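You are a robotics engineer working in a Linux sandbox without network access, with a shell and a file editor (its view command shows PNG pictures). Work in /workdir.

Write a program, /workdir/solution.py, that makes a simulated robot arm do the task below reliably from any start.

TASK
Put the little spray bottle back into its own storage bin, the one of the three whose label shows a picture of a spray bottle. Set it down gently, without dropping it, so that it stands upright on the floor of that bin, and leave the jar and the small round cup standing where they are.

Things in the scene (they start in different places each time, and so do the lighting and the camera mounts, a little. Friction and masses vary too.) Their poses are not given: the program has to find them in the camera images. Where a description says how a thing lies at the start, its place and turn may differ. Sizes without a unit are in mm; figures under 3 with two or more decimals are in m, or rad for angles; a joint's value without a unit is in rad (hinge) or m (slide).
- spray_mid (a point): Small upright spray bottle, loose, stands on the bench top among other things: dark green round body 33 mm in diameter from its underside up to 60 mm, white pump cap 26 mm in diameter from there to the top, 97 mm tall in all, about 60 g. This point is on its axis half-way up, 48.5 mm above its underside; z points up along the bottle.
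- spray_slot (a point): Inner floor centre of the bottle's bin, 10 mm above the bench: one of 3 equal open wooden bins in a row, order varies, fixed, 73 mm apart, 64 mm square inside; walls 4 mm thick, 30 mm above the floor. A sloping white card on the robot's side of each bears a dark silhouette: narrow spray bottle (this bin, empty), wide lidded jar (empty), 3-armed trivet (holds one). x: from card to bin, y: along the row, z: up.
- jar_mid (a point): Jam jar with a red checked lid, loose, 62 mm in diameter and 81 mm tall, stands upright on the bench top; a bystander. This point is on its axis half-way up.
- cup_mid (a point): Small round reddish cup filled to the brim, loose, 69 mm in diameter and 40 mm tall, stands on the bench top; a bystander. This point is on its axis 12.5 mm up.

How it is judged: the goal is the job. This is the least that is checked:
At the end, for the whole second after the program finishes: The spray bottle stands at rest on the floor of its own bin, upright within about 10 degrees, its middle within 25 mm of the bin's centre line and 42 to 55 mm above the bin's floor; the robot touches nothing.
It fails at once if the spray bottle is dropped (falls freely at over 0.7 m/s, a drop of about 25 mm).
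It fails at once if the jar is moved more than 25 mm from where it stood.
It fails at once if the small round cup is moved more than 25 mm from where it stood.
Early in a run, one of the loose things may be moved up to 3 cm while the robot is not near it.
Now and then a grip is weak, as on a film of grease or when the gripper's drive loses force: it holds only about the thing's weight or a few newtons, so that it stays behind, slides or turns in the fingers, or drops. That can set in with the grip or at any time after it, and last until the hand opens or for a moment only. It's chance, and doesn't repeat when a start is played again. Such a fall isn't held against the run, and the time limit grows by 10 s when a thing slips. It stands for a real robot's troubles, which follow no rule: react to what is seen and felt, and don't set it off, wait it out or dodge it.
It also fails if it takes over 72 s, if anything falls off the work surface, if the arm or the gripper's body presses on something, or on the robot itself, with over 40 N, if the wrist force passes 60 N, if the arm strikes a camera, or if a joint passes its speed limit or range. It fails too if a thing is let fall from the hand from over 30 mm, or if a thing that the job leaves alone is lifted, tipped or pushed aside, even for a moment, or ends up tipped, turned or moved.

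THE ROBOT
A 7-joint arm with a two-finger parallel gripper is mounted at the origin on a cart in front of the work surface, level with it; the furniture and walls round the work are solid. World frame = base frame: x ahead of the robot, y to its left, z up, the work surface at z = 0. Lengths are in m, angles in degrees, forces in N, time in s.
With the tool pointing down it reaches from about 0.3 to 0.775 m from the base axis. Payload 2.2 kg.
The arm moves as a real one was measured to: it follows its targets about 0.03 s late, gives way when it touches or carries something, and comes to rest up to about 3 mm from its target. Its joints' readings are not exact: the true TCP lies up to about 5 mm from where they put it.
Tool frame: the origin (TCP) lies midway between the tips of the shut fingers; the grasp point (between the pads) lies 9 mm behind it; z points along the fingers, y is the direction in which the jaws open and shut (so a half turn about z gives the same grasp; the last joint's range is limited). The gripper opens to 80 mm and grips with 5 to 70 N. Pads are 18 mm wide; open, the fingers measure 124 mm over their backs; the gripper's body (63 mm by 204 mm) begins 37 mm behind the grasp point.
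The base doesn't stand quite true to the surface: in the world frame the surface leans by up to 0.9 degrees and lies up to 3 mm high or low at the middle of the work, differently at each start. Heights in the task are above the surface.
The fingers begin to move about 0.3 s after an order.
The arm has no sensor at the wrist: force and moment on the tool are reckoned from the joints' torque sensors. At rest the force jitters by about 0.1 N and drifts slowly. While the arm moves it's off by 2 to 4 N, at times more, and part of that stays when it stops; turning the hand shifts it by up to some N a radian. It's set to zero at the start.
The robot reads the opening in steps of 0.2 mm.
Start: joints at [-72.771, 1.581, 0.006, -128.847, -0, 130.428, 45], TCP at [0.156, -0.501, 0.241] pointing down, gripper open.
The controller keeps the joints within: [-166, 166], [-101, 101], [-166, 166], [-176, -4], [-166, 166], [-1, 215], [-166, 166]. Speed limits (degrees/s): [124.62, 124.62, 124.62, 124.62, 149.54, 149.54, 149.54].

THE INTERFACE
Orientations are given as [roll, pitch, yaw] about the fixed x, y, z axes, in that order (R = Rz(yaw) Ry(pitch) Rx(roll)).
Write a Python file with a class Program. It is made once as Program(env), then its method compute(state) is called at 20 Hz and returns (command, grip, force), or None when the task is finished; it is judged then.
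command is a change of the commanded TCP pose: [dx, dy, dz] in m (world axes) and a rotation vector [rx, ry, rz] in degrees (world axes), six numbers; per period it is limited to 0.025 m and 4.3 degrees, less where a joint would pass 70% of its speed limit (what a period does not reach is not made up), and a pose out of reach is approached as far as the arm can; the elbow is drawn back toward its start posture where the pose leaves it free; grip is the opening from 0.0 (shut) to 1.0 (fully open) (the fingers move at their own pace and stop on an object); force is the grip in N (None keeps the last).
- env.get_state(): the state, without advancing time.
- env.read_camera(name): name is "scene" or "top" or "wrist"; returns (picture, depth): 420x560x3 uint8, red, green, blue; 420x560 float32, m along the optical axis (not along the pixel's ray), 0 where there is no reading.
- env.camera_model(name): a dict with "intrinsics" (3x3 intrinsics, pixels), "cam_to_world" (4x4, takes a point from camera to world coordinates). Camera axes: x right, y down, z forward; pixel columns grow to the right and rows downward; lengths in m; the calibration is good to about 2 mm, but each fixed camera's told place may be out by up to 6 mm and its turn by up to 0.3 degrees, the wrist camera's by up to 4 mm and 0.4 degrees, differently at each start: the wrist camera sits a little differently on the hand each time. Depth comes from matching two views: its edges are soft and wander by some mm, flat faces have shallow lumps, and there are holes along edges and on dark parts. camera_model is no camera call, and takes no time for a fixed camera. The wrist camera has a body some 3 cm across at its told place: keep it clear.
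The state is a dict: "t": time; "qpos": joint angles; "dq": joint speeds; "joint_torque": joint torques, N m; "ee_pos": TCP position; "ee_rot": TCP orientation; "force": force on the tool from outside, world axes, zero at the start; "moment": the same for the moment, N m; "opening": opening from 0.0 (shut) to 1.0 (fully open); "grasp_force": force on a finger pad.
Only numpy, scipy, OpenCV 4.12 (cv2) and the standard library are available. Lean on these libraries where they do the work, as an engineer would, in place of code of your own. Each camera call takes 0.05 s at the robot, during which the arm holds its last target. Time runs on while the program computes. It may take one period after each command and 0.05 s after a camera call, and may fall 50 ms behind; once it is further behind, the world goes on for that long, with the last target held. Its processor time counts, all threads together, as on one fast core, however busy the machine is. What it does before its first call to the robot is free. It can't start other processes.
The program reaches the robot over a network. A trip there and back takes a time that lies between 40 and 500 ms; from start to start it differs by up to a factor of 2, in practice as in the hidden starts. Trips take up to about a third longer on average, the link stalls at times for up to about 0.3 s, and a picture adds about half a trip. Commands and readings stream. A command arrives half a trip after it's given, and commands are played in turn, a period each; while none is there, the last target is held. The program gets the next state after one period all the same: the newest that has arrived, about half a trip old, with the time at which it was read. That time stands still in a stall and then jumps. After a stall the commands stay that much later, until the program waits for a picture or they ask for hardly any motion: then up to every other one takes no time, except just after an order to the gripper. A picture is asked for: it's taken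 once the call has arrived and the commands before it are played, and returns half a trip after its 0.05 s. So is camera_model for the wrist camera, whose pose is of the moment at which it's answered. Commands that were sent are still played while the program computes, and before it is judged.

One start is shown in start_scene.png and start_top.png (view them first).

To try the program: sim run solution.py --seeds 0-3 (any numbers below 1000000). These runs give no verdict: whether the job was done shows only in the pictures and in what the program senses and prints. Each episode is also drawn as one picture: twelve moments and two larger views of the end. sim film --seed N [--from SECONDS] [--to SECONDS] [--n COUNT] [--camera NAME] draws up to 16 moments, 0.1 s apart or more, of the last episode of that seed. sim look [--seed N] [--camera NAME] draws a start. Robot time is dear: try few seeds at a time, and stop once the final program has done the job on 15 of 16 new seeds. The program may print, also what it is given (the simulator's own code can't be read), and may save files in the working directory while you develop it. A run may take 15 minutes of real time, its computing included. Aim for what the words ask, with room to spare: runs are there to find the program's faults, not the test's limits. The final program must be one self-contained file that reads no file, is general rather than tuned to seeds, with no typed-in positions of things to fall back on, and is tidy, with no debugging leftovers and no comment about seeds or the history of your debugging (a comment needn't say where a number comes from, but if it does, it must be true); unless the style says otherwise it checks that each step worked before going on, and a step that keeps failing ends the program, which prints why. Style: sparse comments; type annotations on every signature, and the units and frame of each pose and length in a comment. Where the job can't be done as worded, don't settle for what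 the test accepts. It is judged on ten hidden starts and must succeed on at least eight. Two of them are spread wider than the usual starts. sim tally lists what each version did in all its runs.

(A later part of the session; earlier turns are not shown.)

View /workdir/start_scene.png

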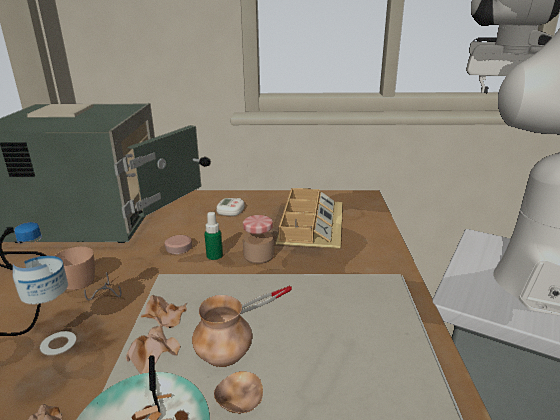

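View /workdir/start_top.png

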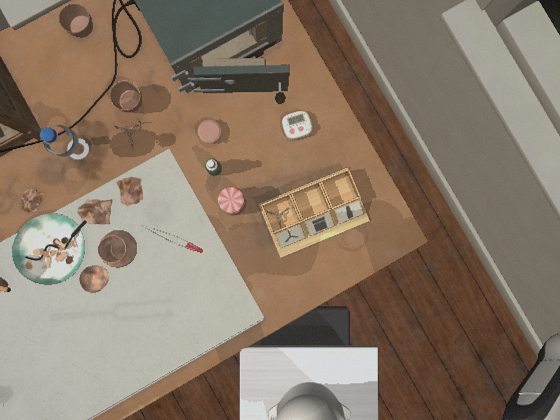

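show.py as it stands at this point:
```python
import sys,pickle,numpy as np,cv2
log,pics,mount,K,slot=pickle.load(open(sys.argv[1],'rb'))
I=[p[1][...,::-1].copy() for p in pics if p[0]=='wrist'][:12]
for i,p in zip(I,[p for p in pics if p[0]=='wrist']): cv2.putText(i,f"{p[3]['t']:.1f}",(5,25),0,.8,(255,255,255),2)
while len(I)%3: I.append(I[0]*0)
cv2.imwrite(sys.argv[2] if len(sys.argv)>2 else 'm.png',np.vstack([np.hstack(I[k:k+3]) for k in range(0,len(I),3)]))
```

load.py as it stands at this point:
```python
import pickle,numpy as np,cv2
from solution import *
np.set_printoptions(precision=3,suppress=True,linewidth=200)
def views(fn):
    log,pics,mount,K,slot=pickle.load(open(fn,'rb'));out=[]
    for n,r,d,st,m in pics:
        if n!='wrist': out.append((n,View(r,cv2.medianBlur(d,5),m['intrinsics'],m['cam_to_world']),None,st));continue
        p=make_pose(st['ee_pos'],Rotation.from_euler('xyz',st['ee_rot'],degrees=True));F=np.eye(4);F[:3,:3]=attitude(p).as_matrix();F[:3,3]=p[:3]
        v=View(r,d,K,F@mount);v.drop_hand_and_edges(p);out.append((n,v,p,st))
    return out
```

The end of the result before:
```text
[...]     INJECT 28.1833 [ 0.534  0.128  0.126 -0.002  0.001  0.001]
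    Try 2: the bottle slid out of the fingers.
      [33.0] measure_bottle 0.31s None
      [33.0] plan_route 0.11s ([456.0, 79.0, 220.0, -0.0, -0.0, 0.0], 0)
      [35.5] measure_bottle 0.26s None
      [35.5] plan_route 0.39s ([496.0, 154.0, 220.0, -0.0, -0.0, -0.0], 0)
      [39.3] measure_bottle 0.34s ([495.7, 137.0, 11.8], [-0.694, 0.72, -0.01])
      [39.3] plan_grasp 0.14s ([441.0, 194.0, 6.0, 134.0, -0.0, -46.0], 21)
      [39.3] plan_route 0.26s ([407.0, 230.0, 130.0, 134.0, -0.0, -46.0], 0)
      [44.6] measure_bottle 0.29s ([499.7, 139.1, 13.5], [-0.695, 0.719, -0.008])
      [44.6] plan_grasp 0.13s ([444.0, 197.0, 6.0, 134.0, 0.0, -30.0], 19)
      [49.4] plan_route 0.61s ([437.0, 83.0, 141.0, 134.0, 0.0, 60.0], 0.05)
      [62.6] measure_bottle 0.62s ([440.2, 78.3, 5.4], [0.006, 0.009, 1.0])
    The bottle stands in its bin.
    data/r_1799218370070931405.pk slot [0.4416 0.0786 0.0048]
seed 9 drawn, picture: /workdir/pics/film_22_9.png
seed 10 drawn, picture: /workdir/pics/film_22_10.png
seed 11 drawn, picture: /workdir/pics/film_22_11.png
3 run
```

```bash
cd /workdir; sim film --seed 10 --from 42 --to 70 --n 16 --camera scene; python3 - <<'E'
import pickle,numpy as np
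np.set_printoptions(suppress=True,linewidth=200)
log=pickle.load(open('data/r_1799218371512879746.pk','rb'))[0]
for st,p,o in log[::10]:
    if 16<st['t']<27 or 42<st['t']<72: print(round(st['t'],1),(p[:3]*1e3).round(),np.degrees(p[3:]).round(),(st['ee_pos']*1e3).round(),st['force'].round(),round(st['opening']*80),st['qpos'].round())
E
python3 show.py data/r_1799218371512879746.pk
```

View /workdir/m.png

```text
picture: /workdir/pics/part_0_10.png
16.5 [588.  39. 127.] [-0. -1.  1.] [557.  96. 127.] [ 0. -1. -0.] 25 [  10.   19.    0. -125.   -1.  144.   55.]
17.0 [540. -33. 127.] [-0. -1.  1.] [588.  31. 126.] [ 2. -2. -1.] 25 [   5.   22.   -2. -119.   -0.  142.   49.]
17.5 [515. -59. 127.] [-0. -1.  1.] [535. -40. 127.] [-1. -3. -1.] 36 [  -1.   15.   -3. -131.   -0.  147.   41.]
18.6 [515. -59. 120.] [-0. -1.  1.] [515. -59. 127.] [ 0. -1. -1.] 1 [  -3.   13.   -4. -135.   -0.  148.   39.]
19.1 [515. -59.  85.] [-0. -1.  1.] [514. -59. 119.] [ 1. -2.  0.] 1 [  -3.   14.   -3. -135.   -0.  149.   39.]
19.6 [515. -59.  76.] [-0. -1.  1.] [514. -59.  83.] [ 0. -1. -1.] 1 [  -4.   19.   -3. -135.   -0.  154.   39.]
20.1 [515. -59.  74.] [-0. -1.  1.] [514. -59.  77.] [-1. -1.  0.] 1 [  -4.   19.   -2. -134.   -0.  155.   39.]
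20.6 [515. -59.  71.] [-0. -1.  1.] [514. -59.  75.] [-1. -2.  2.] 1 [  -4.   20.   -2. -134.   -0.  155.   39.]
21.1 [515. -59.  69.] [-0. -1.  1.] [514. -59.  72.] [-1. -2.  1.] 1 [  -4.   20.   -2. -134.   -0.  155.   39.]
21.6 [515. -59.  66.] [-0. -1.  1.] [514. -59.  70.] [-0. -2.  1.] 1 [  -5.   21.   -2. -134.   -0.  156.   39.]
22.1 [515. -59.  66.] [-0. -1.  1.] [514. -59.  67.] [ 0. -3.  1.] 1 [  -5.   21.   -2. -134.   -0.  156.   39.]
22.6 [515. -59.  66.] [-0. -1.  1.] [514. -59.  66.] [ 0. -2.  0.] 1 [  -5.   21.   -1. -134.   -0.  156.   39.]
23.1 [515. -59.  66.] [-0. -1.  1.] [514. -59.  66.] [ 0. -2.  0.] 1 [  -5.   21.   -1. -134.   -1.  156.   39.]
23.6 [515. -59.  66.] [-0. -1.  1.] [514. -59.  66.] [ 0. -2.  0.] 9 [  -5.   21.   -1. -134.   -1.  156.   39.]
24.1 [515. -59.  67.] [-0. -1.  1.] [514. -59.  66.] [ 0. -2.  0.] 53 [  -5.   21.   -1. -134.   -1.  156.   39.]
24.6 [514. -58. 115.] [-0. -1.  1.] [515. -59.  68.] [-1. -2. -0.] 54 [  -5.   21.   -1. -134.   -1.  156.   39.]
25.1 [514. -58. 136.] [-0. -1.  1.] [516. -58. 120.] [ 0. -1. -1.] 54 [  -5.   14.   -1. -135.   -1.  150.   39.]
26.8 [516. -58. 136.] [ 3. -1.  1.] [514. -58. 136.] [ 1. -2. -1.] 54 [  -5.   11.   -1. -135.   -1.  147.   39.]
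42.9 [636. -99.  33.] [174.   0.  31.] [636. -99.  21.] [ 2. -0. -2.] 25 [  -8.   62.   -0.  -63.   -1.   95. -137.]
43.4 [636. -99.  98.] [174.   0.  31.] [637. -99.  36.] [ 1.  1. -1.] 25 [  -8.   60.   -0.  -64.   -1.   94. -137.]
43.9 [636. -99. 131.] [174.   0.  31.] [637. -99. 105.] [ 0.  1. -1.] 25 [  -8.   54.   -0.  -65.   -1.   89. -137.]
44.4 [635. -99. 131.] [174.   0.  30.] [636. -99. 132.] [ 1.  0. -1.] 25 [  -8.   52.   -0.  -65.   -1.   86. -137.]
44.9 [634. -99. 131.] [174.   0.  29.] [635. -99. 131.] [ 1.  0. -1.] 25 [  -8.   51.   -0.  -66.   -1.   87. -137.]
45.4 [632. -98. 131.] [174.   0.  28.] [634. -99. 132.] [ 1.  1. -1.] 25 [  -8.   50.   -0.  -68.   -1.   89. -137.]
45.9 [630. -97. 131.] [174.   0.  26.] [633. -98. 132.] [ 1.  1. -2.] 25 [  -8.   48.   -0.  -71.   -1.   92. -137.]
46.4 [627. -96. 131.] [173.   0.  24.] [630. -97. 132.] [ 2. -0. -0.] 25 [  -8.   45.   -0.  -76.   -1.   95. -137.]
46.9 [623. -95. 131.] [173.   0.  21.] [627. -96. 132.] [ 1.  1. -1.] 25 [  -8.   43.   -0.  -81.   -0.  100. -137.]
47.4 [619. -94. 131.] [172.   0.  17.] [624. -95. 132.] [ 1.  2. -1.] 25 [  -8.   39.   -0.  -86.   -0.  105. -136.]
47.9 [614. -92. 131.] [171.   0.  13.] [619. -94. 132.] [1. 1. 0.] 25 [  -8.   36.   -0.  -92.   -0.  111. -136.]
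48.4 [609. -90. 131.] [171.   0.   9.] [614. -93. 132.] [ 1.  1. -0.] 25 [  -8.   33.   -0.  -98.    0.  118. -135.]
48.9 [603. -88. 131.] [170.   0.   5.] [609. -91. 132.] [ 2.  0. -2.] 25 [  -8.   30.   -0. -104.    0.  125. -134.]
49.4 [598. -87. 131.] [169.   0.   0.] [604. -89. 132.] [2. 1. 0.] 25 [  -8.   27.   -0. -110.    0.  132. -134.]
49.9 [591. -85. 131.] [168.   0.  -5.] [598. -87. 132.] [ 2.  2. -1.] 25 [  -8.   24.   -0. -116.    0.  140. -133.]
50.4 [585. -83. 131.] [168.   0. -10.] [592. -84. 132.] [ 2.  1. -0.] 25 [  -8.   21.   -0. -121.    0.  147. -131.]
50.9 [579. -80. 131.] [167.   0. -15.] [585. -82. 132.] [ 2. -0. -1.] 25 [  -7.   19.   -1. -126.   -1.  156. -130.]
51.4 [573. -78. 131.] [166.   0. -20.] [579. -80. 132.] [2. 0. 1.] 25 [  -6.   18.   -2. -131.   -2.  164. -127.]
51.9 [566. -76. 131.] [165.   0. -25.] [573. -78. 132.] [3. 0. 0.] 25 [  -3.   17.   -5. -136.   -5.  173. -123.]
52.4 [560. -74. 131.] [164.   0. -30.] [566. -76. 132.] [ 2. -0. -0.] 25 [   3.   17.  -11. -140.   -9.  181. -119.]
52.9 [555. -72. 131.] [164.   0. -34.] [560. -74. 133.] [3. 1. 1.] 25 [  13.   18.  -21. -143.   -8.  189. -116.]
53.4 [549. -71. 131.] [163.   0. -39.] [554. -72. 133.] [2. 0. 1.] 25 [  20.   19.  -26. -146.   -2.  197. -119.]
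53.9 [544. -69. 131.] [162.   0. -43.] [548. -70. 133.] [ 3.  0. -1.] 25 [  22.   21.  -27. -148.    3.  204. -121.]
54.4 [539. -67. 131.] [162.   0. -47.] [543. -68. 133.] [2. 0. 1.] 25 [  24.   23.  -27. -149.    6.  211. -121.]
54.9 [535. -66. 131.] [161.   0. -50.] [542. -63. 137.] [2. 2. 0.] 25 [  39.   28.  -42. -150.    0.  215. -109.]
55.4 [531. -65. 131.] [161.   0. -53.] [547. -59. 149.] [ 2. -0. -0.] 25 [  47.   30.  -49. -150.    0.  215. -105.]
55.9 [528. -64. 131.] [160.   0. -55.] [551. -53. 159.] [2. 0. 2.] 25 [  54.   33.  -55. -150.    0.  215. -100.]
56.4 [526. -63. 131.] [160.   0. -57.] [553. -48. 165.] [ 3. -0. -0.] 25 [  59.   36.  -59. -150.    0.  215.  -96.]
56.9 [524. -62. 131.] [160.   0. -59.] [555. -44. 170.] [2. 0. 0.] 25 [  63.   39.  -62. -150.    0.  215.  -93.]
57.4 [523. -62. 131.] [159.   0. -60.] [555. -41. 173.] [ 2.  1. -0.] 25 [  65.   41.  -64. -150.    0.  215.  -91.]
57.9 [522. -62. 131.] [159.   0. -60.] [556. -39. 175.] [2. 0. 0.] 25 [  67.   42.  -65. -151.    0.  215.  -89.]
59.1 [552. -40. 176.] [158.   2. -56.] [556. -38. 176.] [ 3. -0.  0.] 25 [  67.   43.  -66. -151.    0.  215.  -88.]
59.6 [524. -61. 177.] [158.   0. -60.] [554. -39. 180.] [3. 0. 1.] 25 [  68.   43.  -67. -151.    0.  215.  -88.]
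60.1 [522. -62. 167.] [158.  -0. -60.] [539. -38. 201.] [ 2. -1.  2.] 25 [  75.   44.  -73. -155.    0.  215.  -85.]
60.6 [522. -62. 135.] [158.  -0. -60.] [539. -35. 193.] [ 2. -0.  1.] 25 [  75.   45.  -72. -154.    0.  215.  -84.]
61.1 [522. -62.  99.] [158.  -0. -60.] [544. -28. 165.] [ 4. -0.  1.] 25 [  74.   51.  -68. -152.    0.  215.  -78.]
61.6 [522. -62.  82.] [158.  -0. -60.] [549. -21. 135.] [ 2. -1. -0.] 25 [  72.   57.  -65. -150.    0.  215.  -72.]
62.1 [522. -62.  79.] [158.  -0. -60.] [551. -19. 121.] [1. 0. 1.] 25 [  72.   60.  -64. -148.    0.  215.  -70.]
62.6 [522. -62.  77.] [158.  -0. -60.] [551. -18. 119.] [ 2. -0.  1.] 25 [  72.   60.  -64. -148.    0.  215.  -69.]
63.1 [522. -62.  74.] [158.  -0. -60.] [551. -18. 117.] [3. 0. 0.] 25 [  72.   61.  -63. -148.    0.  215.  -69.]
63.6 [522. -62.  72.] [158.  -0. -60.] [551. -18. 114.] [3. 1. 0.] 25 [  72.   61.  -63. -148.    0.  215.  -69.]
64.1 [522. -62.  69.] [158.  -0. -60.] [551. -17. 112.] [3. 0. 1.] 25 [  72.   61.  -63. -148.    0.  215.  -68.]
64.6 [522. -62.  69.] [158.  -0. -60.] [552. -17. 110.] [2. 0. 3.] 25 [  72.   62.  -63. -148.    0.  215.  -68.]
65.1 [522. -62.  69.] [158.  -0. -60.] [552. -17. 110.] [2. 1. 2.] 25 [  72.   62.  -63. -148.    0.  215.  -68.]
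66.3 [546. -26. 110.] [155.   2. -57.] [552. -17. 110.] [2. 1. 3.] 25 [  72.   62.  -63. -148.    0.  215.  -68.]
66.8 [523. -61. 111.] [155.   0. -60.] [552. -20. 113.] [3. 1. 1.] 25 [  72.   62.  -63. -148.    0.  215.  -67.]
67.3 [522. -62.  89.] [155.  -0. -60.] [545. -25. 125.] [3. 1. 1.] 25 [  75.   63.  -66. -150.    0.  215.  -65.]
67.8 [522. -62.  80.] [155.  -0. -60.] [547. -24. 109.] [-2.  0. 19.] 25 [  75.   68.  -64. -148.    1.  215.  -61.]
68.3 [526. -56.  83.] [155.   0. -60.] [548. -24. 109.] [-5.  0. 26.] 25 [  75.   68.  -65. -148.    1.  215.  -60.]
68.8 [548. -24. 109.] [152.   2. -60.] [554. -18. 109.] [ 1. -5.  8.] 25 [  76.   68.  -65. -147.    1.  212.  -60.]
69.3 [548. -24. 109.] [152.   2. -60.] [572.  14. 125.] [ 1. -2.  1.] 26 [  80.   64.  -67. -143.    2.  200.  -63.]
69.8 [540. -19. 115.] [152.   2. -60.] [573.  17. 126.] [ 3. -1.  1.] 54 [  81.   64.  -66. -143.    6.  199.  -66.]
70.3 [501.   3. 141.] [152.   2. -60.] [564.  23. 132.] [ 4. -0.  1.] 54 [  83.   62.  -66. -145.   10.  199.  -70.]
```

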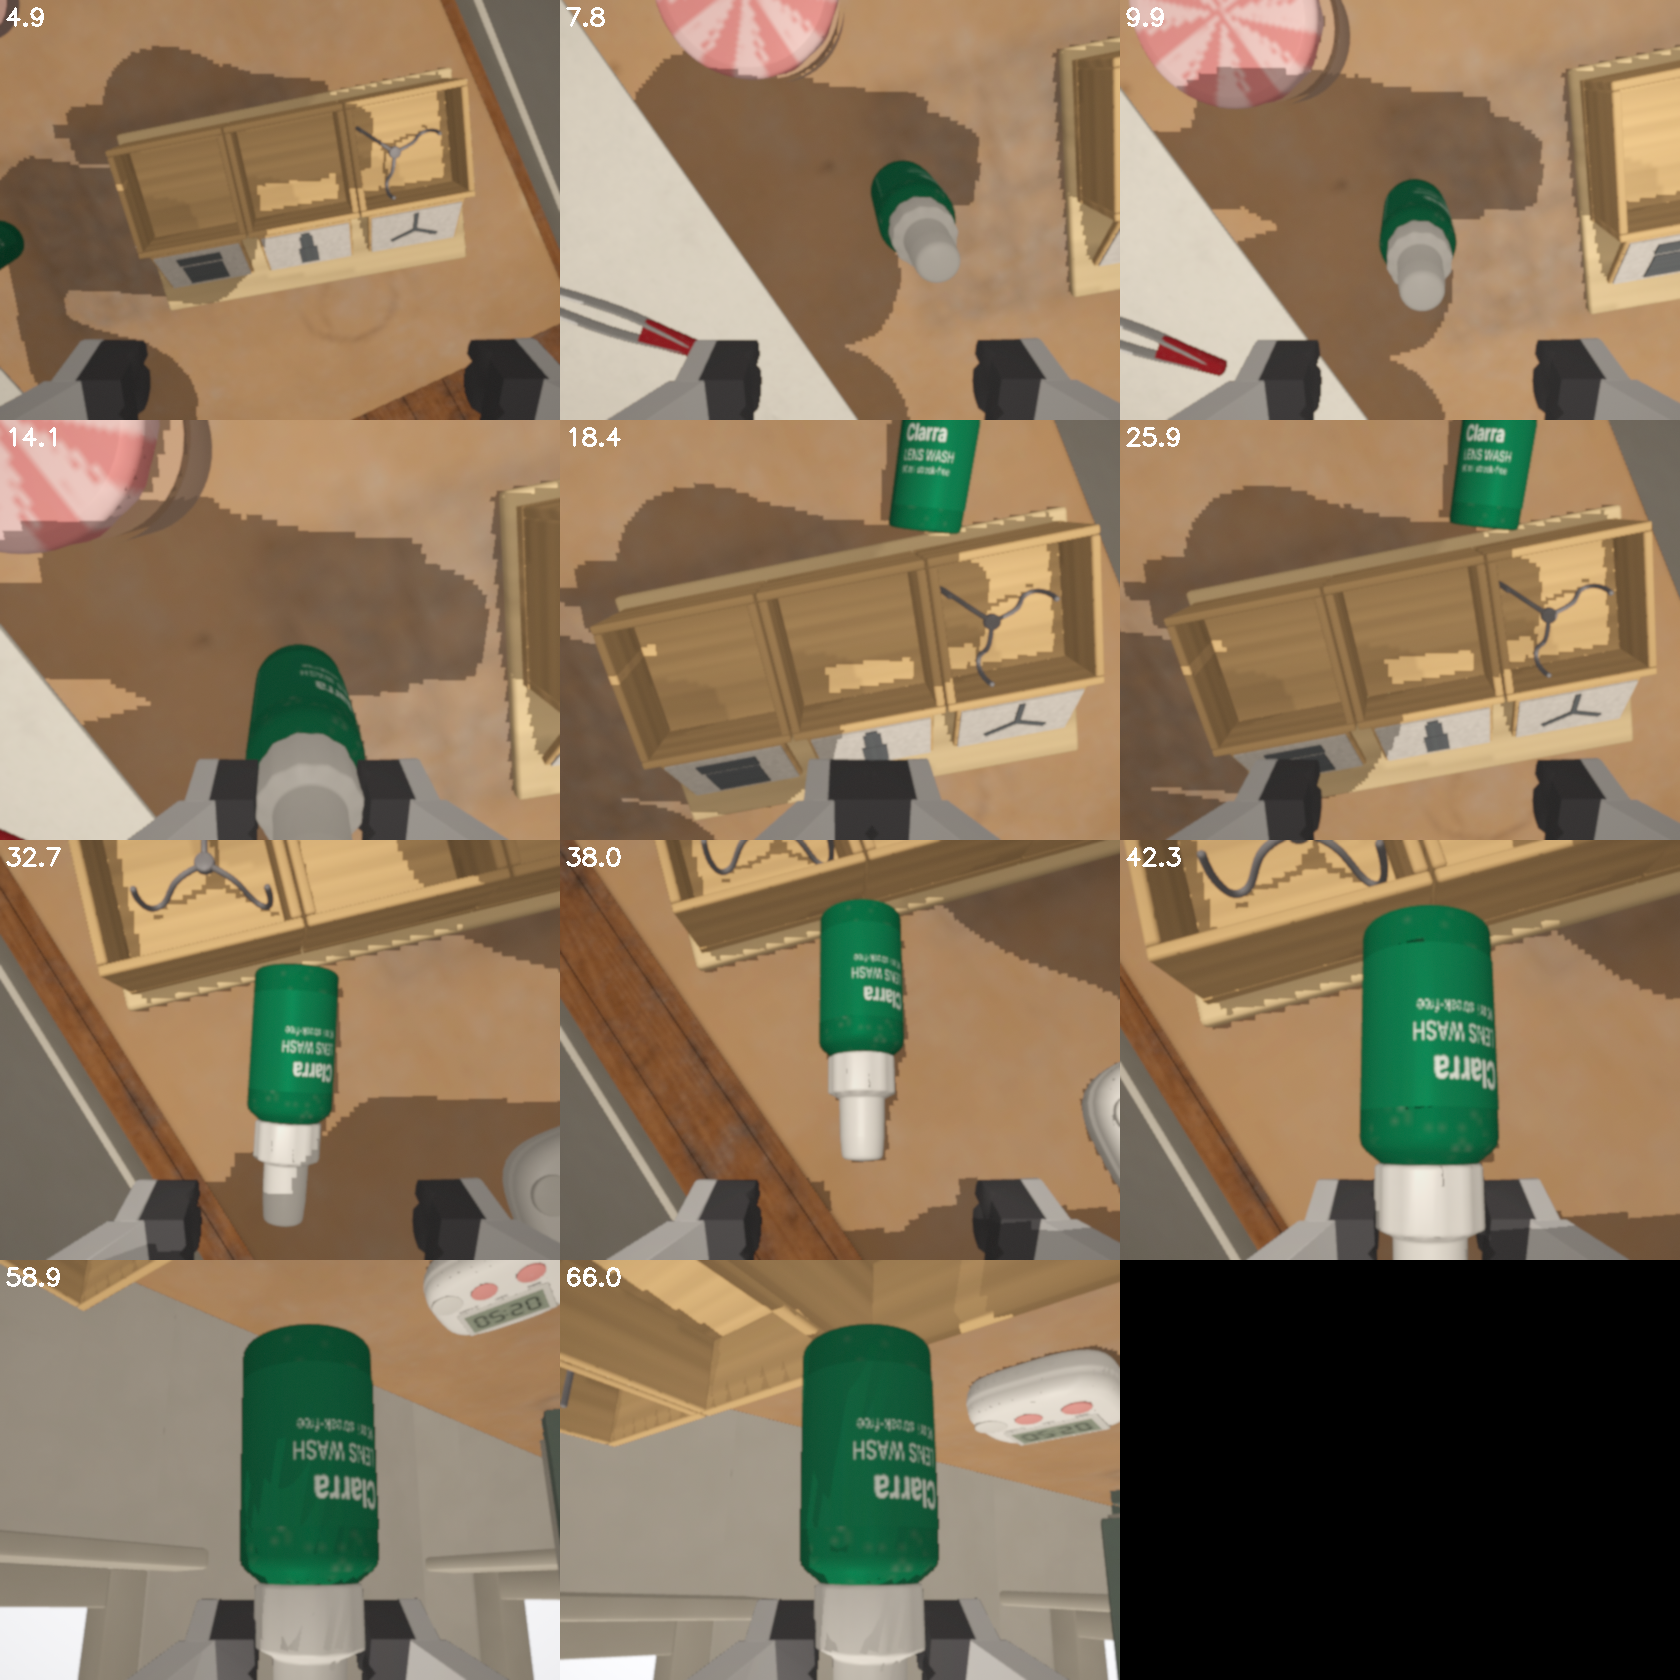

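```bash
cd /workdir; python3 show.py data/r_1799218353779445546.pk; cat > an3.py <<'E'
from load import *
import glob
def det(q):
    F=link_frames(q);a,o=F[:,:3,2],F[:,:3,3];t=o[6]+TOOL_LENGTH*a[6]
    return np.linalg.det(np.vstack([np.cross(a,t-o).T,a.T])[:,[0,1,3,4,5,6]])
for p in ([.155,-.5,.24,-73,0,0],[.33,0,.07,0,0,0],[.5,0,.07,0,0,0],[.72,.2,.13,0,0,0],[.66,.16,.06,165,0,-15],[.495,.09,.076,103,0,60],[.581,-.066,.08,-56,0,-60],[.437,.083,.08,134,0,60],[.56,-.074,.131,164,0,-30],[.58,-.08,.131,167,0,-15],[.522,-.062,.131,159,0,-60],[.405,-.087,.013,35,0,43],[.636,-.099,.006,174,0,31]):
    q=solve_joints(np.r_[p[:3],np.radians(p[3:])]);print(p,q if q is None else (np.degrees(q).round(),round(det(q),4)))
for f in ['data/r_1799218353779445546.pk','data/r_1799218371512879746.pk','data/r_1799218370070931405.pk']:
  log=pickle.load(open(f,'rb'))[0];print('max q3,q6',np.abs([l[0]['qpos'] for l in log]).max(0).round())
for f in sorted(glob.glob('data/r_*'))[-12:]:
  for n,v,p,st in views(f)[2:]:
    if n!='wrist' or st['opening']<.6: continue
    b=measure_bottle(v);m=green_body(v)
    if b is None: print(f[-8:],round(st['t']),None,m is not None and m.sum());continue
    d=v.colour.min(-1);W=v.points[v.valid&(d>.7*v.colour.max(-1))&(d>30)]
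    print(f[-8:],round(st['t']),b.axis,m.sum(),'cap/body',round((b.outline_distance(W,CAP_OUTLINE)<.002).sum()/m.sum(),2),'res',(np.percentile(b.outline_distance(v.points[m],BODY_OUTLINE),[50,80])*1e3).round(1))
E
python3 an3.py
```

View /workdir/m.png

```text
[0.155, -0.5, 0.24, -73, 0, 0] (array([ -73.,    1.,    0., -129.,    0.,  131.,   45.]), np.float64(-0.0497))
[0.33, 0, 0.07, 0, 0, 0] (array([   0.,    0.,    0., -168.,    0.,  168.,   45.]), np.float64(-0.0053))
[0.5, 0, 0.07, 0, 0, 0] (array([   0.,   19.,    0., -137.,    0.,  156.,   45.]), np.float64(-0.0245))
[0.72, 0.2, 0.13, 0, 0, 0] (array([ 16.,  48.,   0., -74.,   0., 122.,  61.]), np.float64(-0.0599))
[0.66, 0.16, 0.06, 165, 0, -15] (array([  14.,   39.,    0., -107.,  -19.,  158.,  -89.]), np.float64(-0.0333))
[0.495, 0.09, 0.076, 103, 0, 60] (array([  -8.,   33.,    0., -119.,   58.,  107., -108.]), np.float64(-0.0718))
[0.581, -0.066, 0.08, -56, 0, -60] (array([-19.,  58.,   0., -70.,  33.,  76.,  74.]), np.float64(-0.0654))
[0.437, 0.083, 0.08, 134, 0, 60] (array([  -5.,   35.,    0., -113.,   35.,   95., -115.]), np.float64(-0.0752))
[0.56, -0.074, 0.131, 164, 0, -30] (array([ -17.,   18.,    0., -132.,  -84.,  180.,  -51.]), np.float64(-0.0109))
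[0.58, -0.08, 0.131, 167, 0, -15] (array([  -8.,   18.,    0., -131.,   -5.,  164., -126.]), np.float64(-0.0208))
[0.522, -0.062, 0.131, 159, 0, -60] (array([  -4.,   11.,    0., -144., -155.,  144.,   33.]), np.float64(-0.0307))
[0.405, -0.087, 0.013, 35, 0, 43] (array([ -20.,   22.,    0., -148.,  114.,  142., -121.]), np.float64(-0.0295))
[0.636, -0.099, 0.006, 174, 0, 31] (array([  -8.,   64.,    0.,  -61.,   -1.,   95., -137.]), np.float64(-0.0546))
max q3,q6 [ 73.  70.  24. 161. 111. 165. 114.]
max q3,q6 [ 94.  74.  73. 155.  14. 215. 139.]
max q3,q6 [ 73.  37.  23. 156.  72. 156. 111.]
01856.pk 9 [-0.005  0.013  1.   ] 1845 cap/body 2.07 res [0.4 0.8]
01856.pk 11 [-0.014 -0.005  1.   ] 2577 cap/body 1.52 res [0.4 0.7]
01856.pk 21 [-0.224  0.974  0.011] 4668 cap/body 0.26 res [0.4 0.8]
01856.pk 26 [-0.219  0.976 -0.003] 4255 cap/body 1.12 res [0.3 0.6]
01856.pk 42 [-0.007 -0.006  1.   ] 4466 cap/body 1.01 res [0.3 0.6]
20126.pk 9 [-0.006 -0.005  1.   ] 2954 cap/body 1.29 res [0.3 0.7]
20126.pk 11 [ 0.006 -0.007  1.   ] 2444 cap/body 1.56 res [0.4 0.8]
20126.pk 24 [ 0.013 -0.007  1.   ] 2773 cap/body 1.4 res [0.4 0.7]
49386.pk 9 [ 0.016 -0.005  1.   ] 2373 cap/body 1.61 res [0.3 0.7]
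49386.pk 11 [ 0.007 -0.004  1.   ] 2418 cap/body 1.54 res [0.4 0.7]
49386.pk 26 [ 0.019 -0.014  1.   ] 2665 cap/body 1.42 res [0.4 0.7]
89509.pk 10 [0.017 0.01  1.   ] 1715 cap/body 1.94 res [0.4 0.8]
89509.pk 25 [0.007 0.008 1.   ] 2080 cap/body 1.84 res [0.4 0.9]
88716.pk 9 [0.014 0.001 1.   ] 1873 cap/body 2.08 res [0.3 0.7]
88716.pk 11 [0.012 0.02  1.   ] 2398 cap/body 1.57 res [0.3 0.6]
88716.pk 25 [0.014 0.015 1.   ] 2057 cap/body 1.72 res [0.3 0.7]
95361.pk 8 [-0.001  0.015  1.   ] 3133 cap/body 1.36 res [0.3 0.7]
95361.pk 22 [ 0.007 -0.001  1.   ] 2351 cap/body 1.58 res [0.4 0.7]
92288.pk 10 [0.005 0.007 1.   ] 2682 cap/body 1.44 res [0.3 0.6]
92288.pk 12 [0.001 0.003 1.   ] 2547 cap/body 1.46 res [0.3 0.8]
92288.pk 27 [0.005 0.011 1.   ] 2465 cap/body 1.5 res [0.3 0.7]
11161.pk 9 [0.007 0.005 1.   ] 2577 cap/body 1.41 res [0.3 0.7]
11161.pk 11 [0.012 0.009 1.   ] 2404 cap/body 1.53 res [0.4 0.7]
11161.pk 27 [ 0.018 -0.002  1.   ] 2285 cap/body 1.61 res [0.4 0.7]
77782.pk 9 [-0.01   0.018  1.   ] 1653 cap/body 2.22 res [0.3 0.7]
77782.pk 12 [-0.002  0.001  1.   ] 2458 cap/body 1.58 res [0.4 0.7]
77782.pk 27 [-0.001  0.     1.   ] 2563 cap/body 1.59 res [0.3 0.6]
45546.pk 9 [ 0.013 -0.011  1.   ] 1709 cap/body 1.94 res [0.4 0.8]
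45546.pk 27 [0.841 0.534 0.082] 1034 cap/body 0.53 res [0.9 2.2]
45546.pk 29 [-0.822 -0.569  0.027] 2959 cap/body 0.24 res [0.4 0.9]
45546.pk 35 [-0.827 -0.562  0.013] 8569 cap/body 0.6 res [0.3 0.6]
45546.pk 57 [0.02  0.005 1.   ] 7292 cap/body 0.62 res [0.4 0.7]
31405.pk 9 [0.006 0.02  1.   ] 2658 cap/body 1.47 res [0.3 0.7]
31405.pk 12 [0.006 0.002 1.   ] 2510 cap/body 1.51 res [0.3 0.7]
31405.pk 20 [0.01  0.011 1.   ] 2032 cap/body 1.48 res [0.3 0.6]
31405.pk 22 [0.004 0.002 1.   ] 2512 cap/body 1.53 res [0.3 0.7]
31405.pk 33 None 4653
31405.pk 36 None 3928
31405.pk 39 [-0.694  0.72  -0.01 ] 3421 cap/body 0.33 res [0.5 0.9]
31405.pk 45 [-0.695  0.719 -0.008] 1649 cap/body 1.91 res [0.4 0.8]
31405.pk 63 [0.006 0.009 1.   ] 3905 cap/body 0.95 res [0.3 0.7]
79746.pk 8 [ 0.016 -0.013  1.   ] 2420 cap/body 1.58 res [0.4 0.7]
79746.pk 10 [ 0.016 -0.016  1.   ] 2343 cap/body 1.61 res [0.4 0.7]
79746.pk 26 [ 0.989 -0.044  0.142] 6914 cap/body 0.1 res [1.2 4.4]
79746.pk 33 [ 0.994 -0.105 -0.013] 11597 cap/body 0.39 res [0.4 0.8]
79746.pk 38 [ 0.995 -0.099 -0.01 ] 10699 cap/body 0.47 res [0.4 0.8]
```

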